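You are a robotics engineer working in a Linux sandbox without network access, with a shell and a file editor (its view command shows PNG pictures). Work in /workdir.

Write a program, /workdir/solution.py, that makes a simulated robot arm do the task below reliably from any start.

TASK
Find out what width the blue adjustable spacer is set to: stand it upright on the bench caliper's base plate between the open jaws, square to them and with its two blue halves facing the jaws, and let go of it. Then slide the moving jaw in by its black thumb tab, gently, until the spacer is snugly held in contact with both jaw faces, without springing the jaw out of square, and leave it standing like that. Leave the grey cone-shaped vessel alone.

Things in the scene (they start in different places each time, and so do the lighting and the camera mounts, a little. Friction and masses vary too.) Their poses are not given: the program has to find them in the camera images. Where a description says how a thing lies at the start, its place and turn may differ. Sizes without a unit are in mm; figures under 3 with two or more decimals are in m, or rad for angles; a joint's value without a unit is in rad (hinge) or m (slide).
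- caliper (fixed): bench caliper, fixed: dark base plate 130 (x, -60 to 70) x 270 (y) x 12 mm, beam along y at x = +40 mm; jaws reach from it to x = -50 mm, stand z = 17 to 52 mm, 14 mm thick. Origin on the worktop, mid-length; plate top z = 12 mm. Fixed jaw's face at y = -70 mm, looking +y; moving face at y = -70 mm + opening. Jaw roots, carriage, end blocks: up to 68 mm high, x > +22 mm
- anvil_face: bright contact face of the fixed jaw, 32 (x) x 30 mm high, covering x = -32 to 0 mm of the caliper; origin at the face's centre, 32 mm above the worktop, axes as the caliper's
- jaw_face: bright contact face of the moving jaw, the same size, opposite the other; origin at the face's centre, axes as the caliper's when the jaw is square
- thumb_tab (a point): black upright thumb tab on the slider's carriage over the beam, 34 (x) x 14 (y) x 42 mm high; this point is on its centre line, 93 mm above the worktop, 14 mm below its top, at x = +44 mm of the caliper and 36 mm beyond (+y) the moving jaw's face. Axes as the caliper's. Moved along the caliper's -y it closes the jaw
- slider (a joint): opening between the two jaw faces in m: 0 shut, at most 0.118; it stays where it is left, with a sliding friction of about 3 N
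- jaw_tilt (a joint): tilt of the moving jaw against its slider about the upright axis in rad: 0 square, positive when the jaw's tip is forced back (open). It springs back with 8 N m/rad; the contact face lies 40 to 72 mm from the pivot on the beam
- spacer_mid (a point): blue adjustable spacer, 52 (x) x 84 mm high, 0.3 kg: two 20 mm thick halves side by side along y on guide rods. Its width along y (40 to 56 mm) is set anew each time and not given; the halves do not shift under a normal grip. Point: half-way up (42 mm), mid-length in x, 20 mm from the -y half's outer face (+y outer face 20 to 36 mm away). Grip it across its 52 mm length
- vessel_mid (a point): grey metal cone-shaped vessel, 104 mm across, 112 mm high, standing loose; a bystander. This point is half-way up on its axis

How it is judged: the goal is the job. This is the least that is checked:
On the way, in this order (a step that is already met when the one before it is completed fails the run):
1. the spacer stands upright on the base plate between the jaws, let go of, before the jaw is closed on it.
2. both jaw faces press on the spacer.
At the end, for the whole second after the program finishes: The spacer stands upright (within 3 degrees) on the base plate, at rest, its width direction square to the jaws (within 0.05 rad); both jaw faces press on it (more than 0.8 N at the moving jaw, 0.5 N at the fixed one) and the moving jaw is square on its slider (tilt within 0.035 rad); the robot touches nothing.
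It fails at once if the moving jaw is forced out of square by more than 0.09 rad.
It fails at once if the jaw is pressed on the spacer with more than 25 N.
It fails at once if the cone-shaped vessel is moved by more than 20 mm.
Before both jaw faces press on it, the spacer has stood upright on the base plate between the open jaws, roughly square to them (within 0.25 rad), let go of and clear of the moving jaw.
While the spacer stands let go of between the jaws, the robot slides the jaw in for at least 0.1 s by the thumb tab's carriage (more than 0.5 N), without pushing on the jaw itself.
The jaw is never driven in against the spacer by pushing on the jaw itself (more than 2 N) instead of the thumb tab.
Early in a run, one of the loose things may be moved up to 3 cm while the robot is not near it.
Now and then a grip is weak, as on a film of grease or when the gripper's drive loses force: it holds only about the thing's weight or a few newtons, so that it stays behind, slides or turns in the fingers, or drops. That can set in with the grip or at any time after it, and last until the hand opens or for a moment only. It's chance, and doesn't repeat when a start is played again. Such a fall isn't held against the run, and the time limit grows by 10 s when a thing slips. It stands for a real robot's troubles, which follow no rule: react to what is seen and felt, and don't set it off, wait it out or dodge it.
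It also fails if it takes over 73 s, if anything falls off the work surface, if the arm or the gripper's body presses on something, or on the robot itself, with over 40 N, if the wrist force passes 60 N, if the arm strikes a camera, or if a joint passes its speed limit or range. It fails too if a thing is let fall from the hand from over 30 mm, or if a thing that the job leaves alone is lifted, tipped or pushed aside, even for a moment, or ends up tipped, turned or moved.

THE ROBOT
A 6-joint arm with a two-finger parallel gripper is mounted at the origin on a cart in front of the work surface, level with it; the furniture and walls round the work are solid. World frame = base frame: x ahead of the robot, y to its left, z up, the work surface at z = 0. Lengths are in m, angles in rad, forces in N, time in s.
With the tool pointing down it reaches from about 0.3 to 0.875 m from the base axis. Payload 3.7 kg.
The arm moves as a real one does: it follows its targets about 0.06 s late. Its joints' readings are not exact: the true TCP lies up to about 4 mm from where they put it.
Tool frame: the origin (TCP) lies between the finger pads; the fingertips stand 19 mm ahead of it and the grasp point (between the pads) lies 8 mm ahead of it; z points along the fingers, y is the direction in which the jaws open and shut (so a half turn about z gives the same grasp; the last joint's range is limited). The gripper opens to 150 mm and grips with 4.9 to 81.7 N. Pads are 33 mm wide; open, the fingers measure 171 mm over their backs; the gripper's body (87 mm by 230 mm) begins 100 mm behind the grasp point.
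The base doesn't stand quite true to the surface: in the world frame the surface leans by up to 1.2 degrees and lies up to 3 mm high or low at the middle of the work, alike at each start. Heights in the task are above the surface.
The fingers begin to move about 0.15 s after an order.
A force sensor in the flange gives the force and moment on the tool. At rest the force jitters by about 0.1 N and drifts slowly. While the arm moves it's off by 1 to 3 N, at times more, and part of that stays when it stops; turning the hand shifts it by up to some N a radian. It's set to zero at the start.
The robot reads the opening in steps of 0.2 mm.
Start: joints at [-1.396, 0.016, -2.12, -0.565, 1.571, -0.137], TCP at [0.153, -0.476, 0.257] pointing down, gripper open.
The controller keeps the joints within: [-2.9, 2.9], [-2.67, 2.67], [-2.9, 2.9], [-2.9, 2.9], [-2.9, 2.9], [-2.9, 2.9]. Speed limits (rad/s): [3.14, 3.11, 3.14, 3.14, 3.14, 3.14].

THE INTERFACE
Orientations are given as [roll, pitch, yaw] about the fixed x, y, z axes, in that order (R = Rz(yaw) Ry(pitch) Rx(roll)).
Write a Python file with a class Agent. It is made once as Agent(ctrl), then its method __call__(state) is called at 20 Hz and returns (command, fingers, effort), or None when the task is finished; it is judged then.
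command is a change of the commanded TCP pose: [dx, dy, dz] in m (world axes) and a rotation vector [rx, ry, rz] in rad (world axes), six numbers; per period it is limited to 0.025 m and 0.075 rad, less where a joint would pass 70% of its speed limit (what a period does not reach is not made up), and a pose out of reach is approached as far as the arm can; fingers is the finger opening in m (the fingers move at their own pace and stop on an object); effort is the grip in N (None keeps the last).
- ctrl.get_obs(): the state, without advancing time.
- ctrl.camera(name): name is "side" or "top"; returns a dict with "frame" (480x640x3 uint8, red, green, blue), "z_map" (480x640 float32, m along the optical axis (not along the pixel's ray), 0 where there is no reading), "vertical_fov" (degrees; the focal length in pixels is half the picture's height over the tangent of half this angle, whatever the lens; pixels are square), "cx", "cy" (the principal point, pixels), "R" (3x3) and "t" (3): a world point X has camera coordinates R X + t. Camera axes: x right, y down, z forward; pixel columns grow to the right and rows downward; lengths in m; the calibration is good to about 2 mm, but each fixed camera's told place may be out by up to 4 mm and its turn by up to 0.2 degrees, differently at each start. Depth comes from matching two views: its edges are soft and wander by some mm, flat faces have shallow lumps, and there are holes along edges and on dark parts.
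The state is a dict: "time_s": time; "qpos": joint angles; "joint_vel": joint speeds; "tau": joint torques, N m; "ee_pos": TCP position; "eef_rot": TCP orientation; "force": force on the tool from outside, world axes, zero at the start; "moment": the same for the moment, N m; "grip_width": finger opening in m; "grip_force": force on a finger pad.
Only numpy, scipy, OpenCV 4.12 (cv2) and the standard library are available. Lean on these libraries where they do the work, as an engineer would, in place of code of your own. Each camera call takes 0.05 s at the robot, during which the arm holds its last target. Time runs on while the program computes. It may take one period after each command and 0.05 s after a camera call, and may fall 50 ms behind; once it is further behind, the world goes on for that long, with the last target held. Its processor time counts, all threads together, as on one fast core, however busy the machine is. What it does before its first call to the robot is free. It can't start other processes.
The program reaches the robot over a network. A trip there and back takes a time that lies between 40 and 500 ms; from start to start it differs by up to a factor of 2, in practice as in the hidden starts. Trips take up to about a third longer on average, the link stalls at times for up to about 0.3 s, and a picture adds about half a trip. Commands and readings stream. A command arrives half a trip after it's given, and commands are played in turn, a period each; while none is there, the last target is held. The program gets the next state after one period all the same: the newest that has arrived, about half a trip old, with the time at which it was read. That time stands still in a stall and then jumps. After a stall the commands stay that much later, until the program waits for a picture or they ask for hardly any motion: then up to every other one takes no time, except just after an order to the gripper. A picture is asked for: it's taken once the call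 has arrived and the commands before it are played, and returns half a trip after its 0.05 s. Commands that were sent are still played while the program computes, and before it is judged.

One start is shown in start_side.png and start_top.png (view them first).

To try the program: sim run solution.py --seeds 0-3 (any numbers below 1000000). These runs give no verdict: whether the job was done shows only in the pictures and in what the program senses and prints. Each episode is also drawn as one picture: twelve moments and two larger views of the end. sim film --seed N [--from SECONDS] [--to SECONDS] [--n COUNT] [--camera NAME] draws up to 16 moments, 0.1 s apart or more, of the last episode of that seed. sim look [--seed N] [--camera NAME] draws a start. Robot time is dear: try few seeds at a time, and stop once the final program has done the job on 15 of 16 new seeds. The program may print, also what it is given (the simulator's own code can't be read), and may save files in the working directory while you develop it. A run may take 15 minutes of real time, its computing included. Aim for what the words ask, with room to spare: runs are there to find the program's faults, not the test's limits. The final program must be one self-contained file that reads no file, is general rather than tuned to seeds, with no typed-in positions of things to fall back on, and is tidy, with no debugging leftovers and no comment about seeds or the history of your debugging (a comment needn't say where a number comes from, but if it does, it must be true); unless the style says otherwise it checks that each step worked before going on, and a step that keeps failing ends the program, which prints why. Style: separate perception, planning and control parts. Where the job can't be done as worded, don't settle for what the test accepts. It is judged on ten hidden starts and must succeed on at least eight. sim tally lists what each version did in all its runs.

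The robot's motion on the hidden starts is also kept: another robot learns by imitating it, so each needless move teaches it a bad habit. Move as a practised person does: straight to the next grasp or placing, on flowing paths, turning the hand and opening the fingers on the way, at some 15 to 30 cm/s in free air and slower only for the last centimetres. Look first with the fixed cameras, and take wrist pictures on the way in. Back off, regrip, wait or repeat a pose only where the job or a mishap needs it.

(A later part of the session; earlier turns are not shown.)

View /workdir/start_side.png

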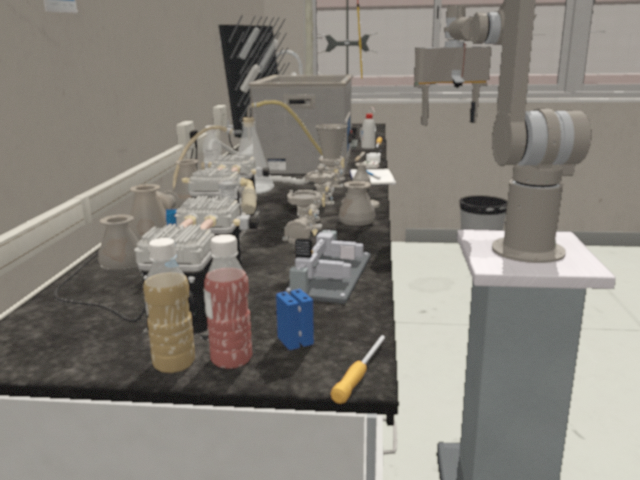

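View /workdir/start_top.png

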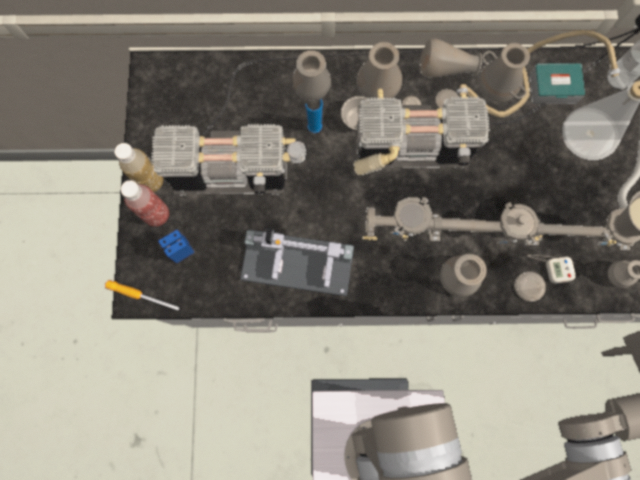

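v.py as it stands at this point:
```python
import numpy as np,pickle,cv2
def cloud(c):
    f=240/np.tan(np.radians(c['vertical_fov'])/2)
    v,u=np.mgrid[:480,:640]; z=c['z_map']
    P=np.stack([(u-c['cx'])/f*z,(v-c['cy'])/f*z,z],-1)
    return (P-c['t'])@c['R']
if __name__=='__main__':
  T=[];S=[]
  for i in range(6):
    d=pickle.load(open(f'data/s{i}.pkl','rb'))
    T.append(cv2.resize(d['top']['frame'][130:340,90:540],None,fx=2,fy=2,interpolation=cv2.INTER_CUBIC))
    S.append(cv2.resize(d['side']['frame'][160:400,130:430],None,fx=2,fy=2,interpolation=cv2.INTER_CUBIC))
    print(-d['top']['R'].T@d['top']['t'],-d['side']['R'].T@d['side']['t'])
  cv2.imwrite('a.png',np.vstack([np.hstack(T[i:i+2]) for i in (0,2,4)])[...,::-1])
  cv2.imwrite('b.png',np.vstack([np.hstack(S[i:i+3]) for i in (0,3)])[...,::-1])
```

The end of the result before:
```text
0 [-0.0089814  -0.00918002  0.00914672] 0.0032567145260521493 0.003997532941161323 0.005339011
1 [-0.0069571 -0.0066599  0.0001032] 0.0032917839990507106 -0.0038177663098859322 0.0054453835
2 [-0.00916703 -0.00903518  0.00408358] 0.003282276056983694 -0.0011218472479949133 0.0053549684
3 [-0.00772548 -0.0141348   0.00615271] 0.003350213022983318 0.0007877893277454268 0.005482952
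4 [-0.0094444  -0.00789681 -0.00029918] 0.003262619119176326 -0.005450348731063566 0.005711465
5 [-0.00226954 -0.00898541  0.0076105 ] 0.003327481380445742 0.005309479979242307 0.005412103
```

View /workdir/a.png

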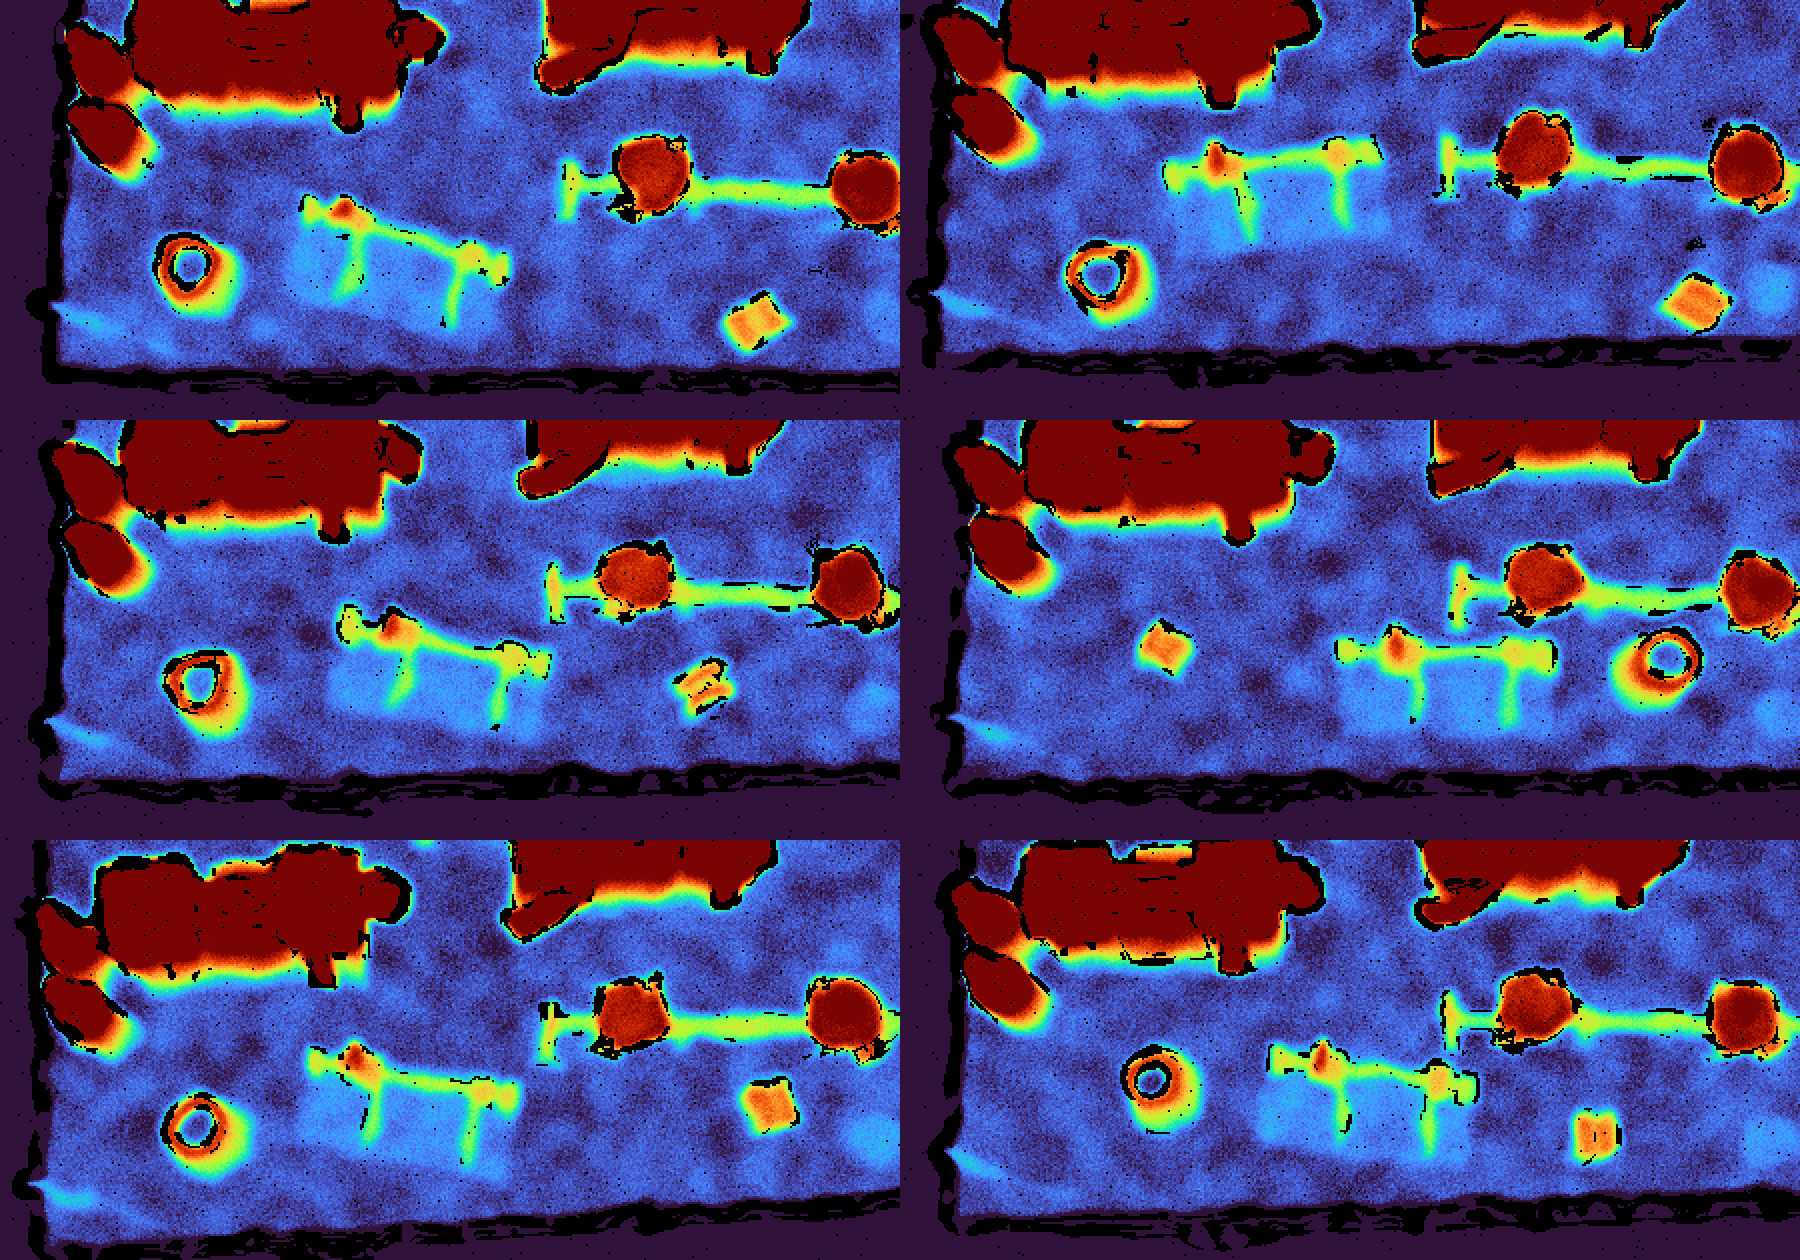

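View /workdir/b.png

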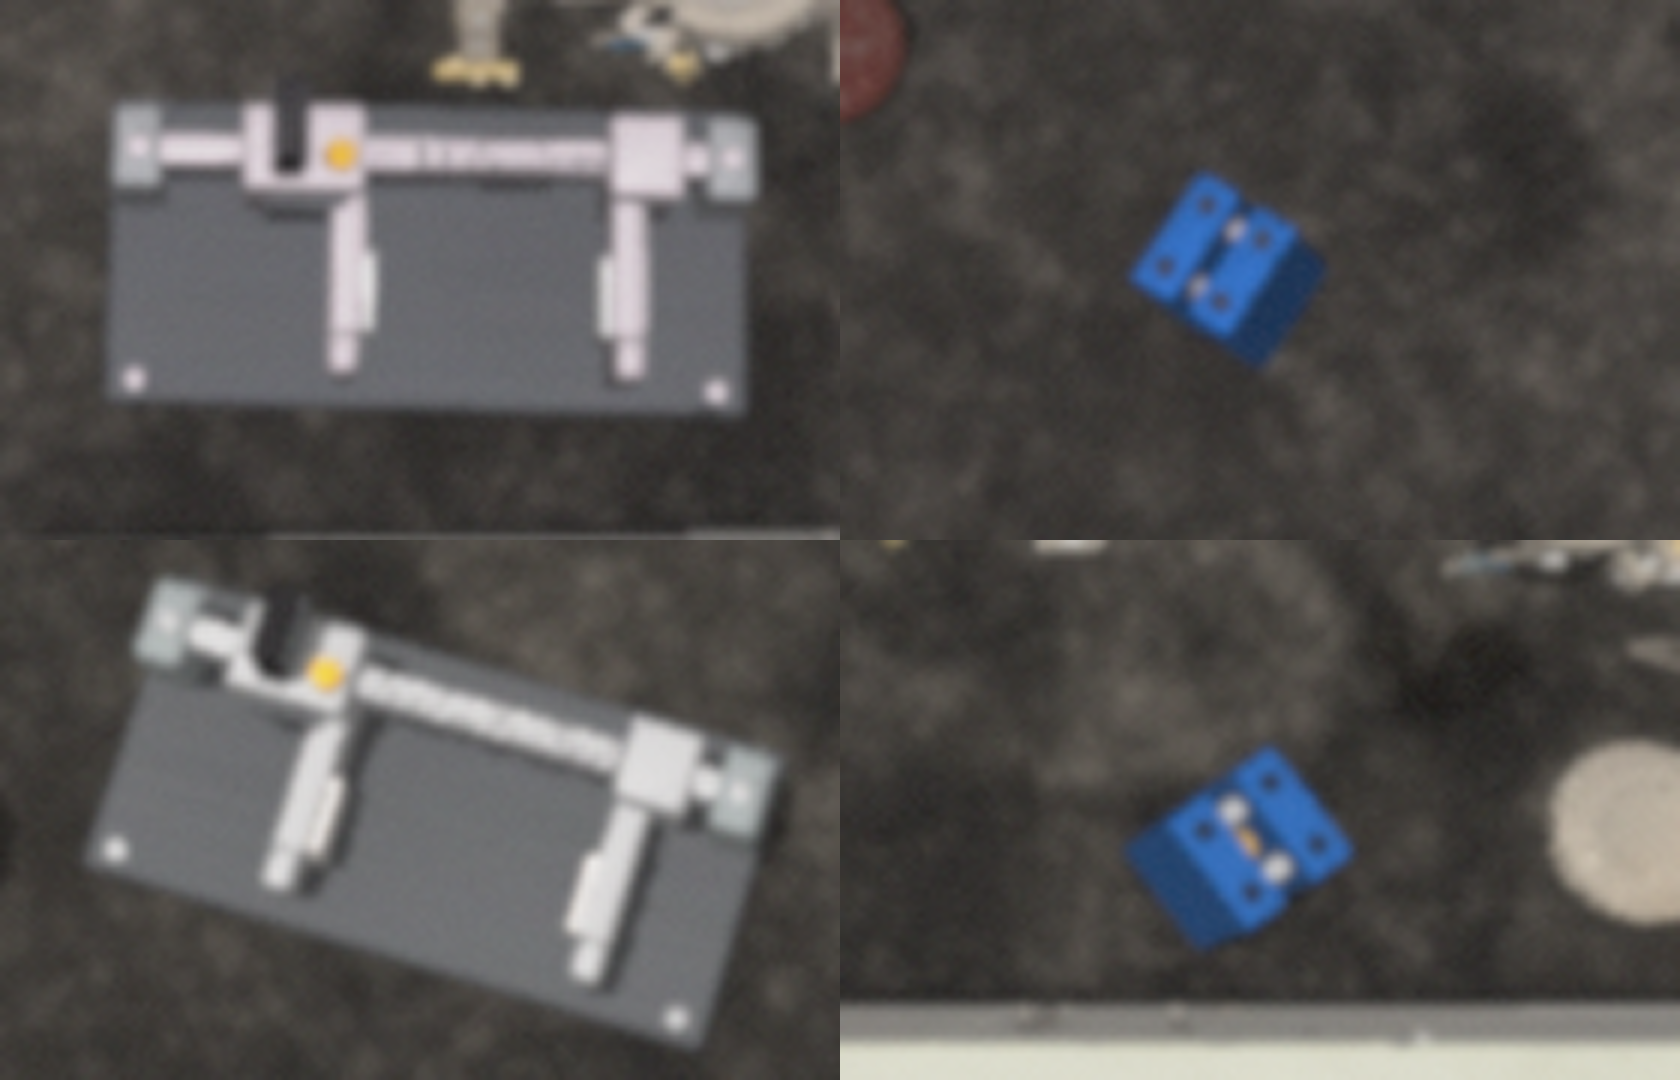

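```bash
cd /workdir; cat > v3.py <<'E'
from v import *
def proj(c,X):
    f=240/np.tan(np.radians(c['vertical_fov'])/2);P=X@c['R'].T+c['t'];return P[...,:2]/P[...,2:]*f+[c['cx'],c['cy']]
def back(c,uv,z):
    f=240/np.tan(np.radians(c['vertical_fov'])/2);d=np.array([(uv[0]-c['cx'])/f,(uv[1]-c['cy'])/f,1])@c['R'];o=-c['R'].T@c['t'];return o+d*(z-o[2])/d[2]
out=[]
for i,(a,b),z0 in ((3,((290+(134+.5)/6-.5,220+(379+.5)/6-.5),(290+716.5/6-.5,220+391.5/6-.5)),.001),(0,((215+116.5/6-.5,220+310.5/6-.5),(215+676.5/6-.5,220+479.5/6-.5)),.004)):
    c=pickle.load(open(f'data/s{i}.pkl','rb'))['top']
    A,B=back(c,a,z0+.013),back(c,b,z0+.013);print(np.linalg.norm(A-B))
    ey=(A-B)/np.linalg.norm(A-B);ex=np.cross(ey,[0,0,1]);o=(A+B)/2+ex*.05;print(o)
    col=[]
    for z in (.012,.052,.066):
        x,y=np.mgrid[90:-70:-1/3,150:-150:-1/3]/1000
        X=o+x[...,None]*ex+y[...,None]*ey;X[...,2]=z0+z
        im=cv2.remap(c['frame'],proj(c,X).astype('f4'),None,cv2.INTER_CUBIC)
        for k in range(0,900,30): im[::6,k]=(255,0,0) if (k%150==0) else (0,160,0)
        for k in range(0,480,30): im[k,::6]=(255,0,0) if ((k-270)%150==0) else (0,160,0)
        col.append(im)
    out.append(np.vstack(col))
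cv2.imwrite('a.png',np.hstack(out)[...,::-1])
d=[pickle.load(open(f'data/s{i}.pkl','rb'))['side']['frame'] for i in (2,3,0)]
z=lambda a:cv2.resize(a,None,fx=7,fy=7,interpolation=cv2.INTER_CUBIC)
cv2.imwrite('b.png',np.vstack([np.hstack([z(d[0][200:310,270:390]),z(d[1][190:300,270:390])]),np.hstack([z(d[2][20:130,400:520]),z(d[2][200:310,260:380])])])[...,::-1])
E
python3 v3.py
```

View /workdir/a.png

View /workdir/b.png

```text
0.24475932438211567
[0.44213147 0.03069168 0.014     ]
0.2430487176846901
[0.4566142  0.22779618 0.017     ]
```

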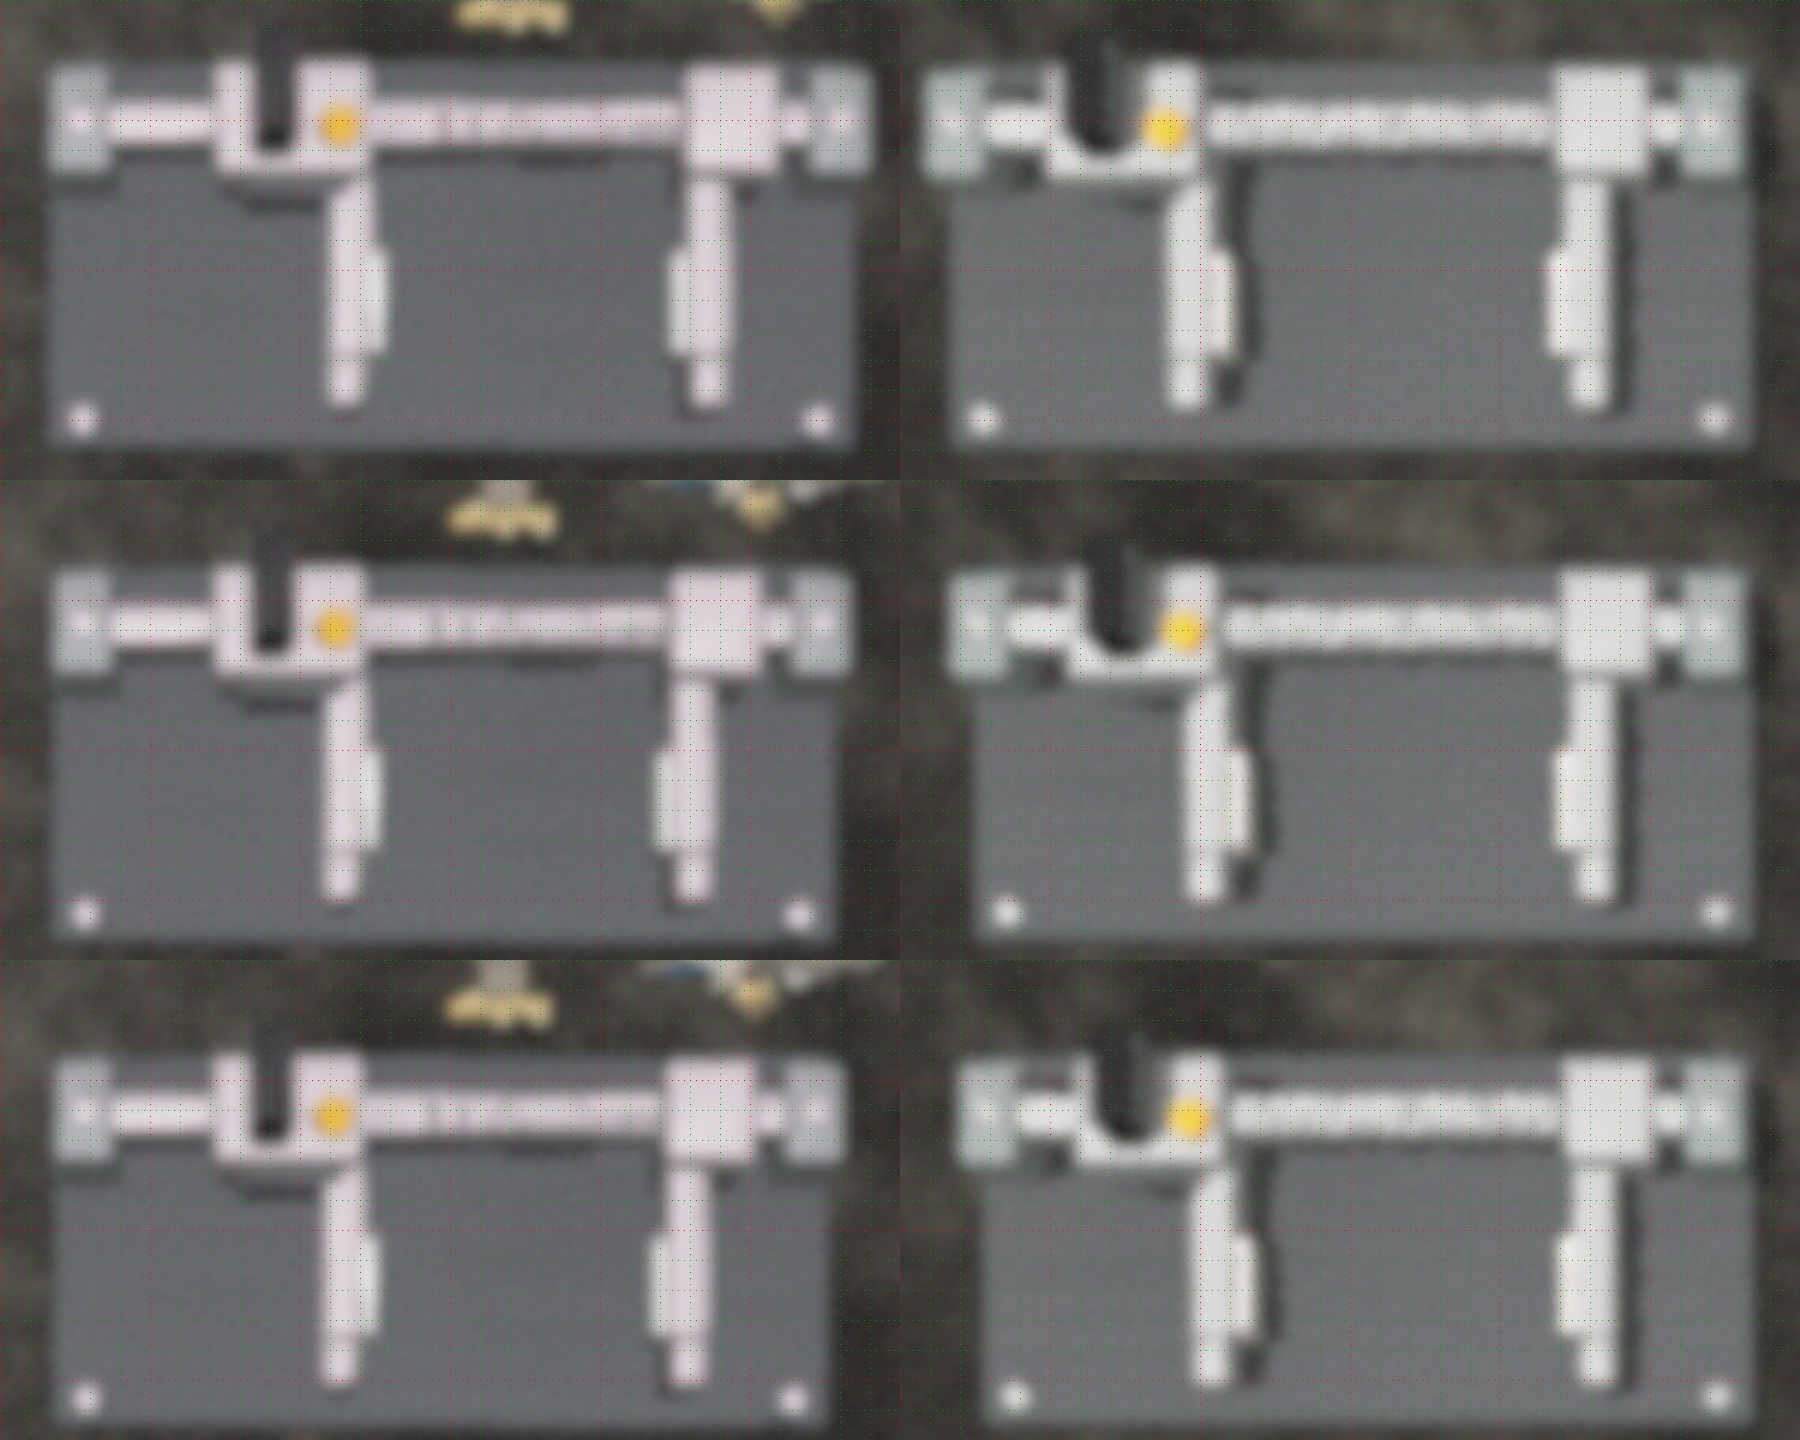

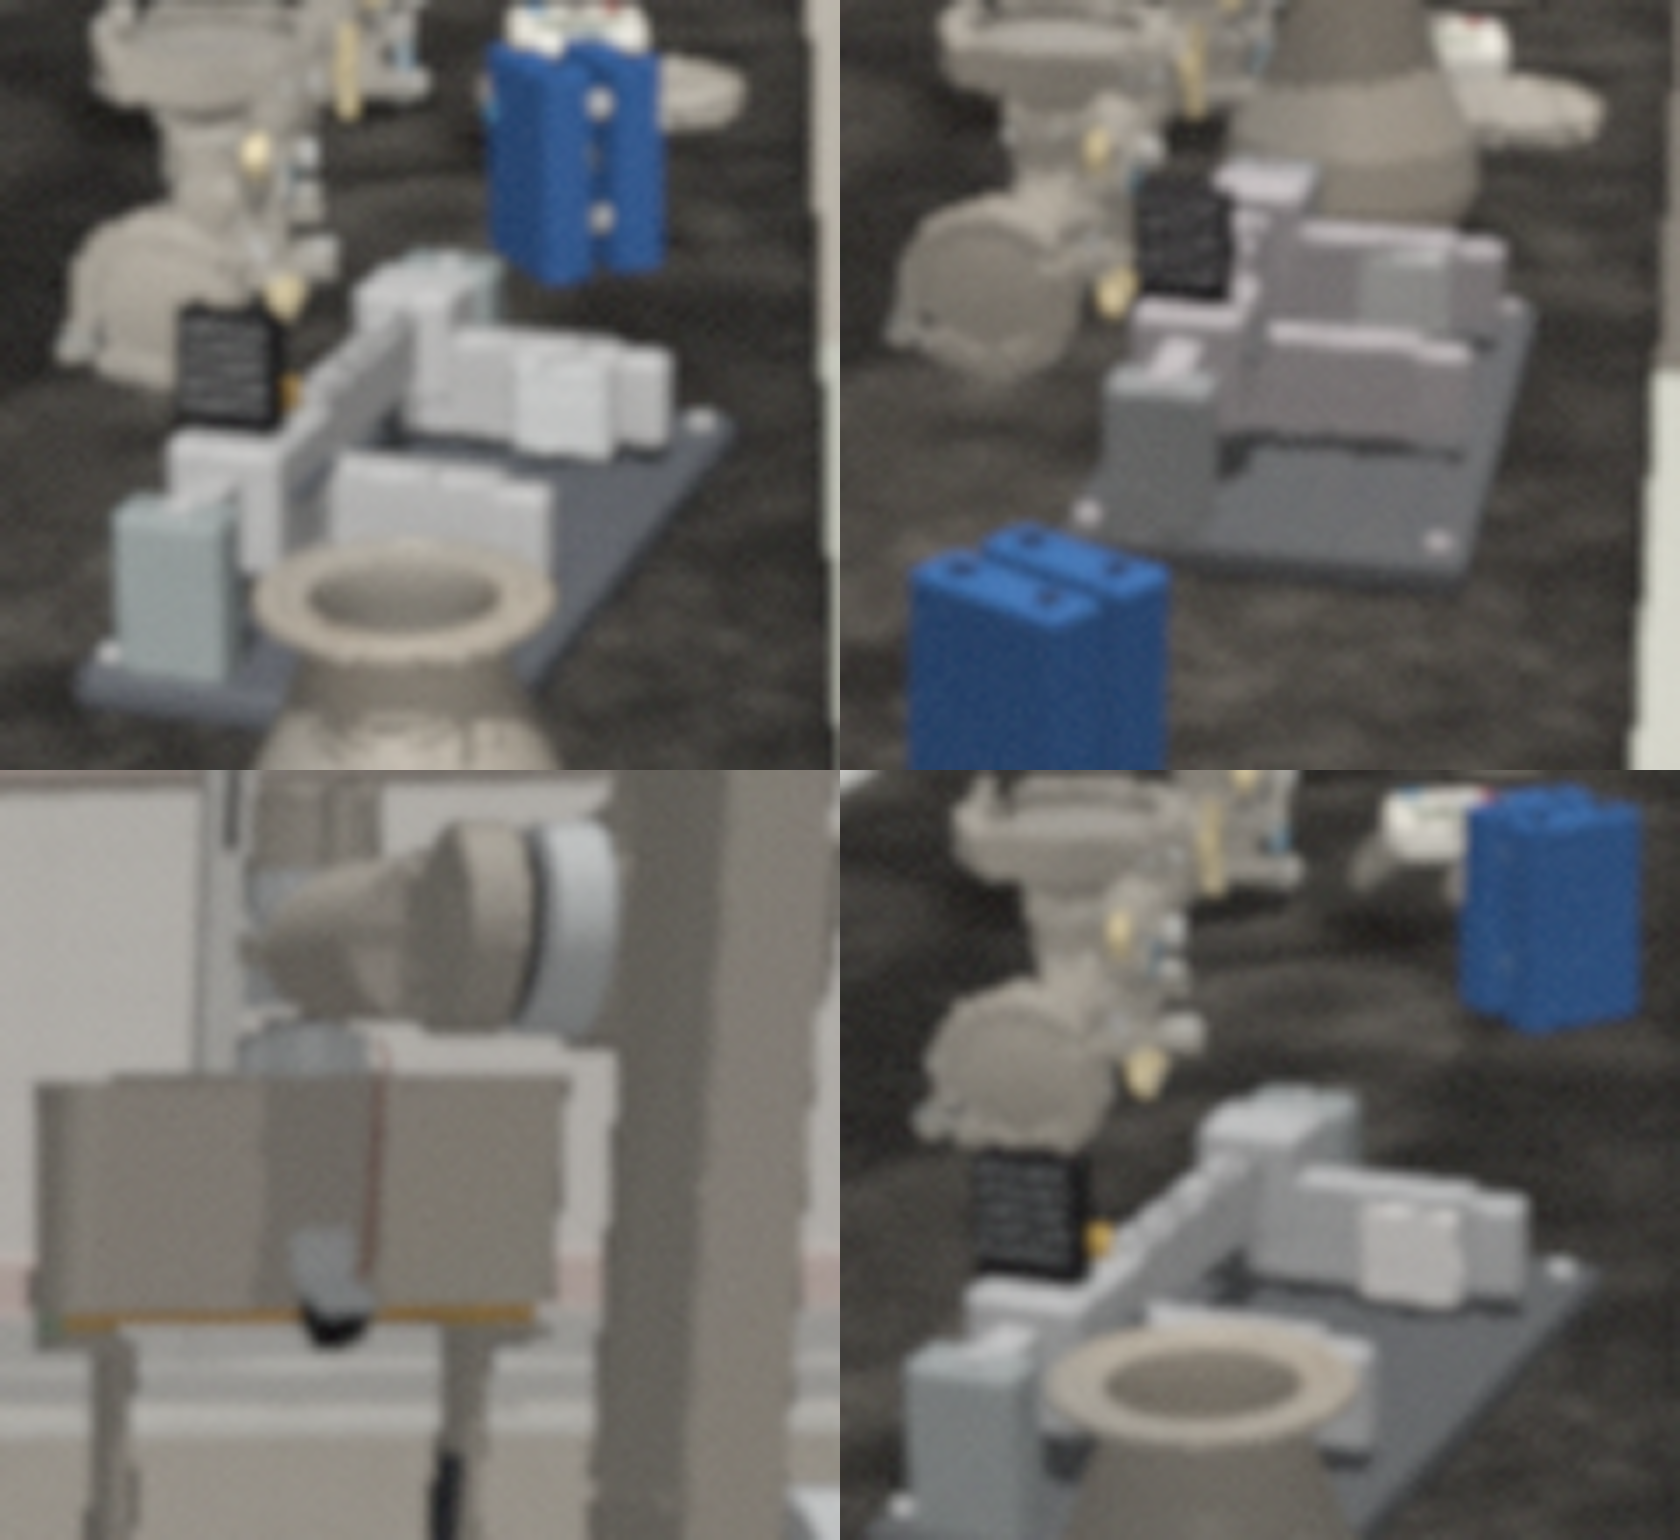

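```bash
cd /workdir; for s in $(seq 10 32); do sim look --seed $s --camera top; done | tail -2; ls pics | head -50
```

```text
picture: /workdir/pics/look_22.png
picture: /workdir/pics/look_23.png
film_6_0.png
film_6_1.png
film_6_2.png
film_6_3.png
film_6_4.png
film_6_5.png
look_1.png
look_10.png
look_11.png
look_12.png
look_13.png
look_14.png
look_15.png
look_16.png
look_17.png
look_18.png
look_19.png
look_2.png
look_20.png
look_21.png
look_22.png
look_23.png
look_3.png
look_4.png
look_5.png
look_6.png
look_7.png
look_8.png
look_9.png
```

```bash
cd /workdir; python3 -c "
import cv2,numpy as np
I=[cv2.imread(f'pics/look_{i}.png') for i in range(1,24)]+[cv2.imread('start_top.png')];print(I[0].shape)
I=[a[130:340,90:540] for a in I]
cv2.imwrite('a.png',np.vstack([np.hstack(I[i:i+4]) for i in range(0,24,4)]))
from v import *
d=pickle.load(open('data/s0.pkl','rb'));H=np.zeros((30,60))
for k in ('top','side'):
  P=cloud(d[k])[d[k]['z_map']>0];i=((P[:,0]-.25)/.02).astype(int);j=((.7-P[:,1])/.02).astype(int);m=(P[:,0]>.25)&(i<30)&(P[:,1]<.7)&(j<60)
  np.maximum.at(H,(i[m],j[m]),P[m,2])
print('    ',' '.join('%2d'%abs(70-2*j) for j in range(60)))
for i in range(29,-1,-1): print('%.2f'%(.25+.02*i),' '.join('%2d'%(h*100) if h>.025 else ' .' for h in H[i]))
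"
```

View /workdir/a.png

```text
(480, 640, 3)
     70 68 66 64 62 60 58 56 54 52 50 48 46 44 42 40 38 36 34 32 30 28 26 24 22 20 18 16 14 12 10  8  6  4  2  0  2  4  6  8 10 12 14 16 18 20 22 24 26 28 30 32 34 36 38 40 42 44 46 48
0.83  .  .  .  .  .  .  3  4  3  .  .  3  3  .  .  .  .  .  .  .  .  3  3  .  . 10 11 11 11  .  .  .  . 15 16 17 16 16 14 12 11 11 11 16 17 18 17 16 13  8  7 15  . 15 15  .  .  .  .  .
0.81  .  .  .  .  .  .  3  .  .  .  .  .  4  3  .  4  4  3  3  .  .  4 11 11 12 12 11 11 10  .  .  . 16 18 18 19 18 18 16 15 15 17 17 18 19 19 19 18 15  .  4  .  .  .  .  .  .  .  .  .
0.79  .  .  .  .  .  .  4  .  .  .  .  .  .  6 13  7  8  8  .  . 13 12  . 13 13  4  .  .  . 14 14 14 17 18 18 19 19 19 18 16 17 17 18 19 19 19 19 18 16  .  2  .  .  .  .  .  .  . 15  .
0.77  .  .  3  3  3  .  .  . 15 15 15 15 15 14  9 10 10 10 14 14 15 15  . 12  .  6 15 15 15 15  . 14 17 19 19 19 19 19 17 17 17 17 18 19 19 19 19 19 16  .  4  .  .  .  .  .  .  .  .  .
0.75  .  .  5  .  3  4  3  . 15 18 18 18 18 18 13 13 13 13 16 18 17 17 18 17 16 16 16 15  .  . 15 16 17 19 19 19 19 18 18 17 17 17 17 19 19 19 19 19 15  2  .  .  .  5  5  .  .  .  3  4
0.73  .  .  . 10  .  9 12 17 18 18 18 18 18 18 17 16 16 17 17 18 18 18 18 18 16 16 14  .  .  . 15 17 17 19 19 19 19 19 18 17 16 17 18 19 19 19 19 18 15  9  3  7  .  .  .  7  7  .  .  5
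0.71  .  .  .  . 14 17 18 18 18 18 19 18 18 18 17 16 16 17 17 18 18 18 18 18 19 19 19 19  .  .  .  . 18 18 18 19 18 18 16 16 14 17 17 19 19 18 18 18 14 11  .  .  9  9  8  .  .  .  .  .
0.69  .  .  . 13 19 20 20 19 18 18 18 18 18 18 17 16 16 16 17 18 18 19 18 18 20 20 19 19 19  .  .  . 11 13 14 15 15 15 14 13 13 12  7  7  5 16 15 13 11 10 10 10  .  .  .  .  .  .  .  .
0.67  .  .  . 13 19 20 20 18 17 18 18 18 19 18 17 16 16 16 18 18 18 19 18 19 20 21 19 16 15  .  . 12 13 14 15 15 14  .  9  .  .  .  .  .  . 16 14  .  .  .  .  .  .  .  .  .  .  .  .  .
0.65  .  .  .  . 16 18 15 14 17 18 18 18 18 18 15 12 14 14 18 18 18 18 18 18 13  7  .  .  .  .  . 11 12 13  .  .  .  .  .  .  .  .  .  .  .  .  .  .  .  .  .  .  .  .  .  .  .  .  .  .
0.63  .  .  .  4  .  . 13 14 14 17 17 16  . 16  . 15 14 14 13 13 15 15 12  .  .  .  .  .  .  .  .  .  .  .  .  .  .  .  2  3  3  2  .  .  .  .  .  .  .  .  .  .  .  .  .  .  .  .  .  .
0.61  .  .  .  3 13 18 19 19 18 18  . 17  . 16 10  9  8  .  .  . 14 15 12  .  .  .  .  .  .  .  .  .  .  .  .  .  .  4  8  8  8  6  4  .  .  .  .  .  .  .  .  .  3  3  2  2  .  .  .  .
0.59  .  .  .  . 14 20 20 21 19 18 12 11 11 10  5  .  .  .  .  .  .  .  .  .  .  .  .  .  .  .  .  .  .  .  4  3  . 10 11 11 10  9  5  .  .  .  .  .  .  .  .  7  4  .  5  4  .  .  .  .
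0.57  .  .  .  . 13 20 20 20 18 13  8  .  .  .  .  .  .  .  .  .  .  .  .  .  .  .  .  .  .  .  .  .  2  5  6  5 10 11 11 11 11 11  9  3  3  3  3  3  2  2 10 11 11 11  9  5  2  .  .  .
0.55  .  .  .  .  . 13 13  4  .  .  .  .  .  .  .  .  .  2  2  3  3  2  .  .  .  .  .  2  .  .  .  .  3  5  6  6 10 11 11 11 11 11  9  6  6  6  6  5  5 11 12 13 13 12 10  5  3  2  .  3
0.53  .  .  .  .  .  .  .  .  .  .  .  .  .  .  .  .  .  5  6  6  9  8  7  .  .  .  .  .  .  .  .  3  3  5  6  5 10 10 11 11 11 10  6  6  7  6  6  6  6 12 12 14 13 12 10 10  5  5  6  6
0.51  .  .  .  .  .  .  .  .  .  .  .  .  .  .  .  .  5  5  6  9 10 10  8  4  3  2  .  .  .  .  .  .  .  3  5  3  3 10 11 11 11  9  2  .  .  .  .  .  6 10 12 13 12 12 10  6  4  6  6  6
0.49  .  .  .  .  .  .  .  .  2  .  3  3  4  8  8  8  7  6  6  9  9  8  8  5  5  5  5  3  3  2  .  .  .  .  .  .  .  .  .  .  .  .  .  .  .  .  .  .  .  . 11 12 12 10 10 10  9  9  9  9
0.47  .  .  .  .  .  .  .  .  3  5 10 10 10  9  8  .  .  .  .  5  5  5  5  4  5  5  5  6  7  6  5  3  3  2  .  .  .  .  .  .  .  .  .  .  .  .  .  .  .  .  .  .  .  .  .  .  .  .  .  .
0.45  .  .  .  .  .  .  .  .  4 10 11 10 10 10  9  8  8  7  6  6  5  5  2  .  .  .  5  6  7  6  7  .  .  .  .  .  .  .  .  .  .  .  .  .  .  .  .  .  .  .  .  .  .  .  .  .  .  3  3  2
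0.43  .  .  .  .  .  .  .  .  4 10 10 10 10 10  9  .  .  .  .  5  5  5  3  3  2  .  4  5  5  6  7  4  .  .  .  .  .  .  .  .  .  .  .  .  .  .  3  .  .  5  5  .  4  4  4  3  3  3  3  3
0.41  .  .  .  .  .  .  .  .  3  6 10 10 10  9  .  .  .  .  5  5  4  3  .  .  .  3  4  5  3  3  .  .  .  .  .  .  .  .  .  .  .  .  .  .  7  8  7  7  6  6  5  5  5  4  2  .  2  3  3  3
0.39  .  .  .  .  2  .  .  .  .  3  5  5  5  4  .  .  .  .  .  .  .  .  .  .  .  4  4  5  3  3  .  .  .  .  .  .  .  .  .  .  .  .  .  8  8  8  9  7  3  .  .  .  .  .  2  2  .  2  .  .
0.37  .  .  .  .  .  .  .  .  .  .  .  .  .  .  .  .  .  .  .  .  .  .  .  .  .  3  4  3  .  .  .  .  .  .  .  .  .  .  .  .  .  .  6  8  9  8  9  7  3  .  .  .  .  .  .  .  .  .  .  .
0.35  .  .  .  .  .  .  .  .  .  .  .  .  .  .  .  .  .  .  .  .  .  .  .  .  .  .  .  .  .  .  .  .  .  .  .  .  .  .  .  .  .  .  .  7  8  8  6  .  .  .  .  .  .  .  2  .  .  .  .  .
0.33  .  .  .  .  .  .  .  .  .  .  .  .  .  .  .  .  .  .  .  .  .  .  .  .  .  .  .  .  .  .  .  .  .  .  .  .  .  .  .  .  .  .  .  .  .  .  .  .  .  .  .  .  .  .  .  .  .  .  .  .
0.31  .  .  .  .  .  .  .  .  .  .  .  .  .  .  .  .  .  .  .  .  .  .  .  .  .  .  .  .  .  .  .  .  .  .  .  .  .  .  .  .  .  .  .  .  .  .  .  .  .  .  .  .  .  .  .  .  .  .  .  .
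0.29  .  .  .  .  .  .  .  .  .  .  .  .  .  .  .  .  .  .  .  .  .  .  .  .  .  .  .  .  .  .  .  .  .  .  .  .  .  .  .  .  .  .  .  .  .  .  .  .  .  .  .  .  .  .  .  .  .  .  .  .
0.27  .  .  .  .  .  .  .  .  .  .  .  .  .  .  .  .  .  .  .  .  .  .  .  .  .  .  .  .  .  .  .  .  .  .  .  .  .  .  .  .  .  .  .  .  .  .  .  .  .  .  .  .  .  .  .  . 37  .  .  .
0.25  .  .  .  .  .  .  .  .  .  .  .  .  .  .  .  .  .  .  .  .  .  .  .  .  .  .  .  .  .  .  .  .  .  .  .  .  .  .  .  .  .  .  .  .  .  .  .  .  .  .  .  .  .  .  . 45 45 44 37 35
```

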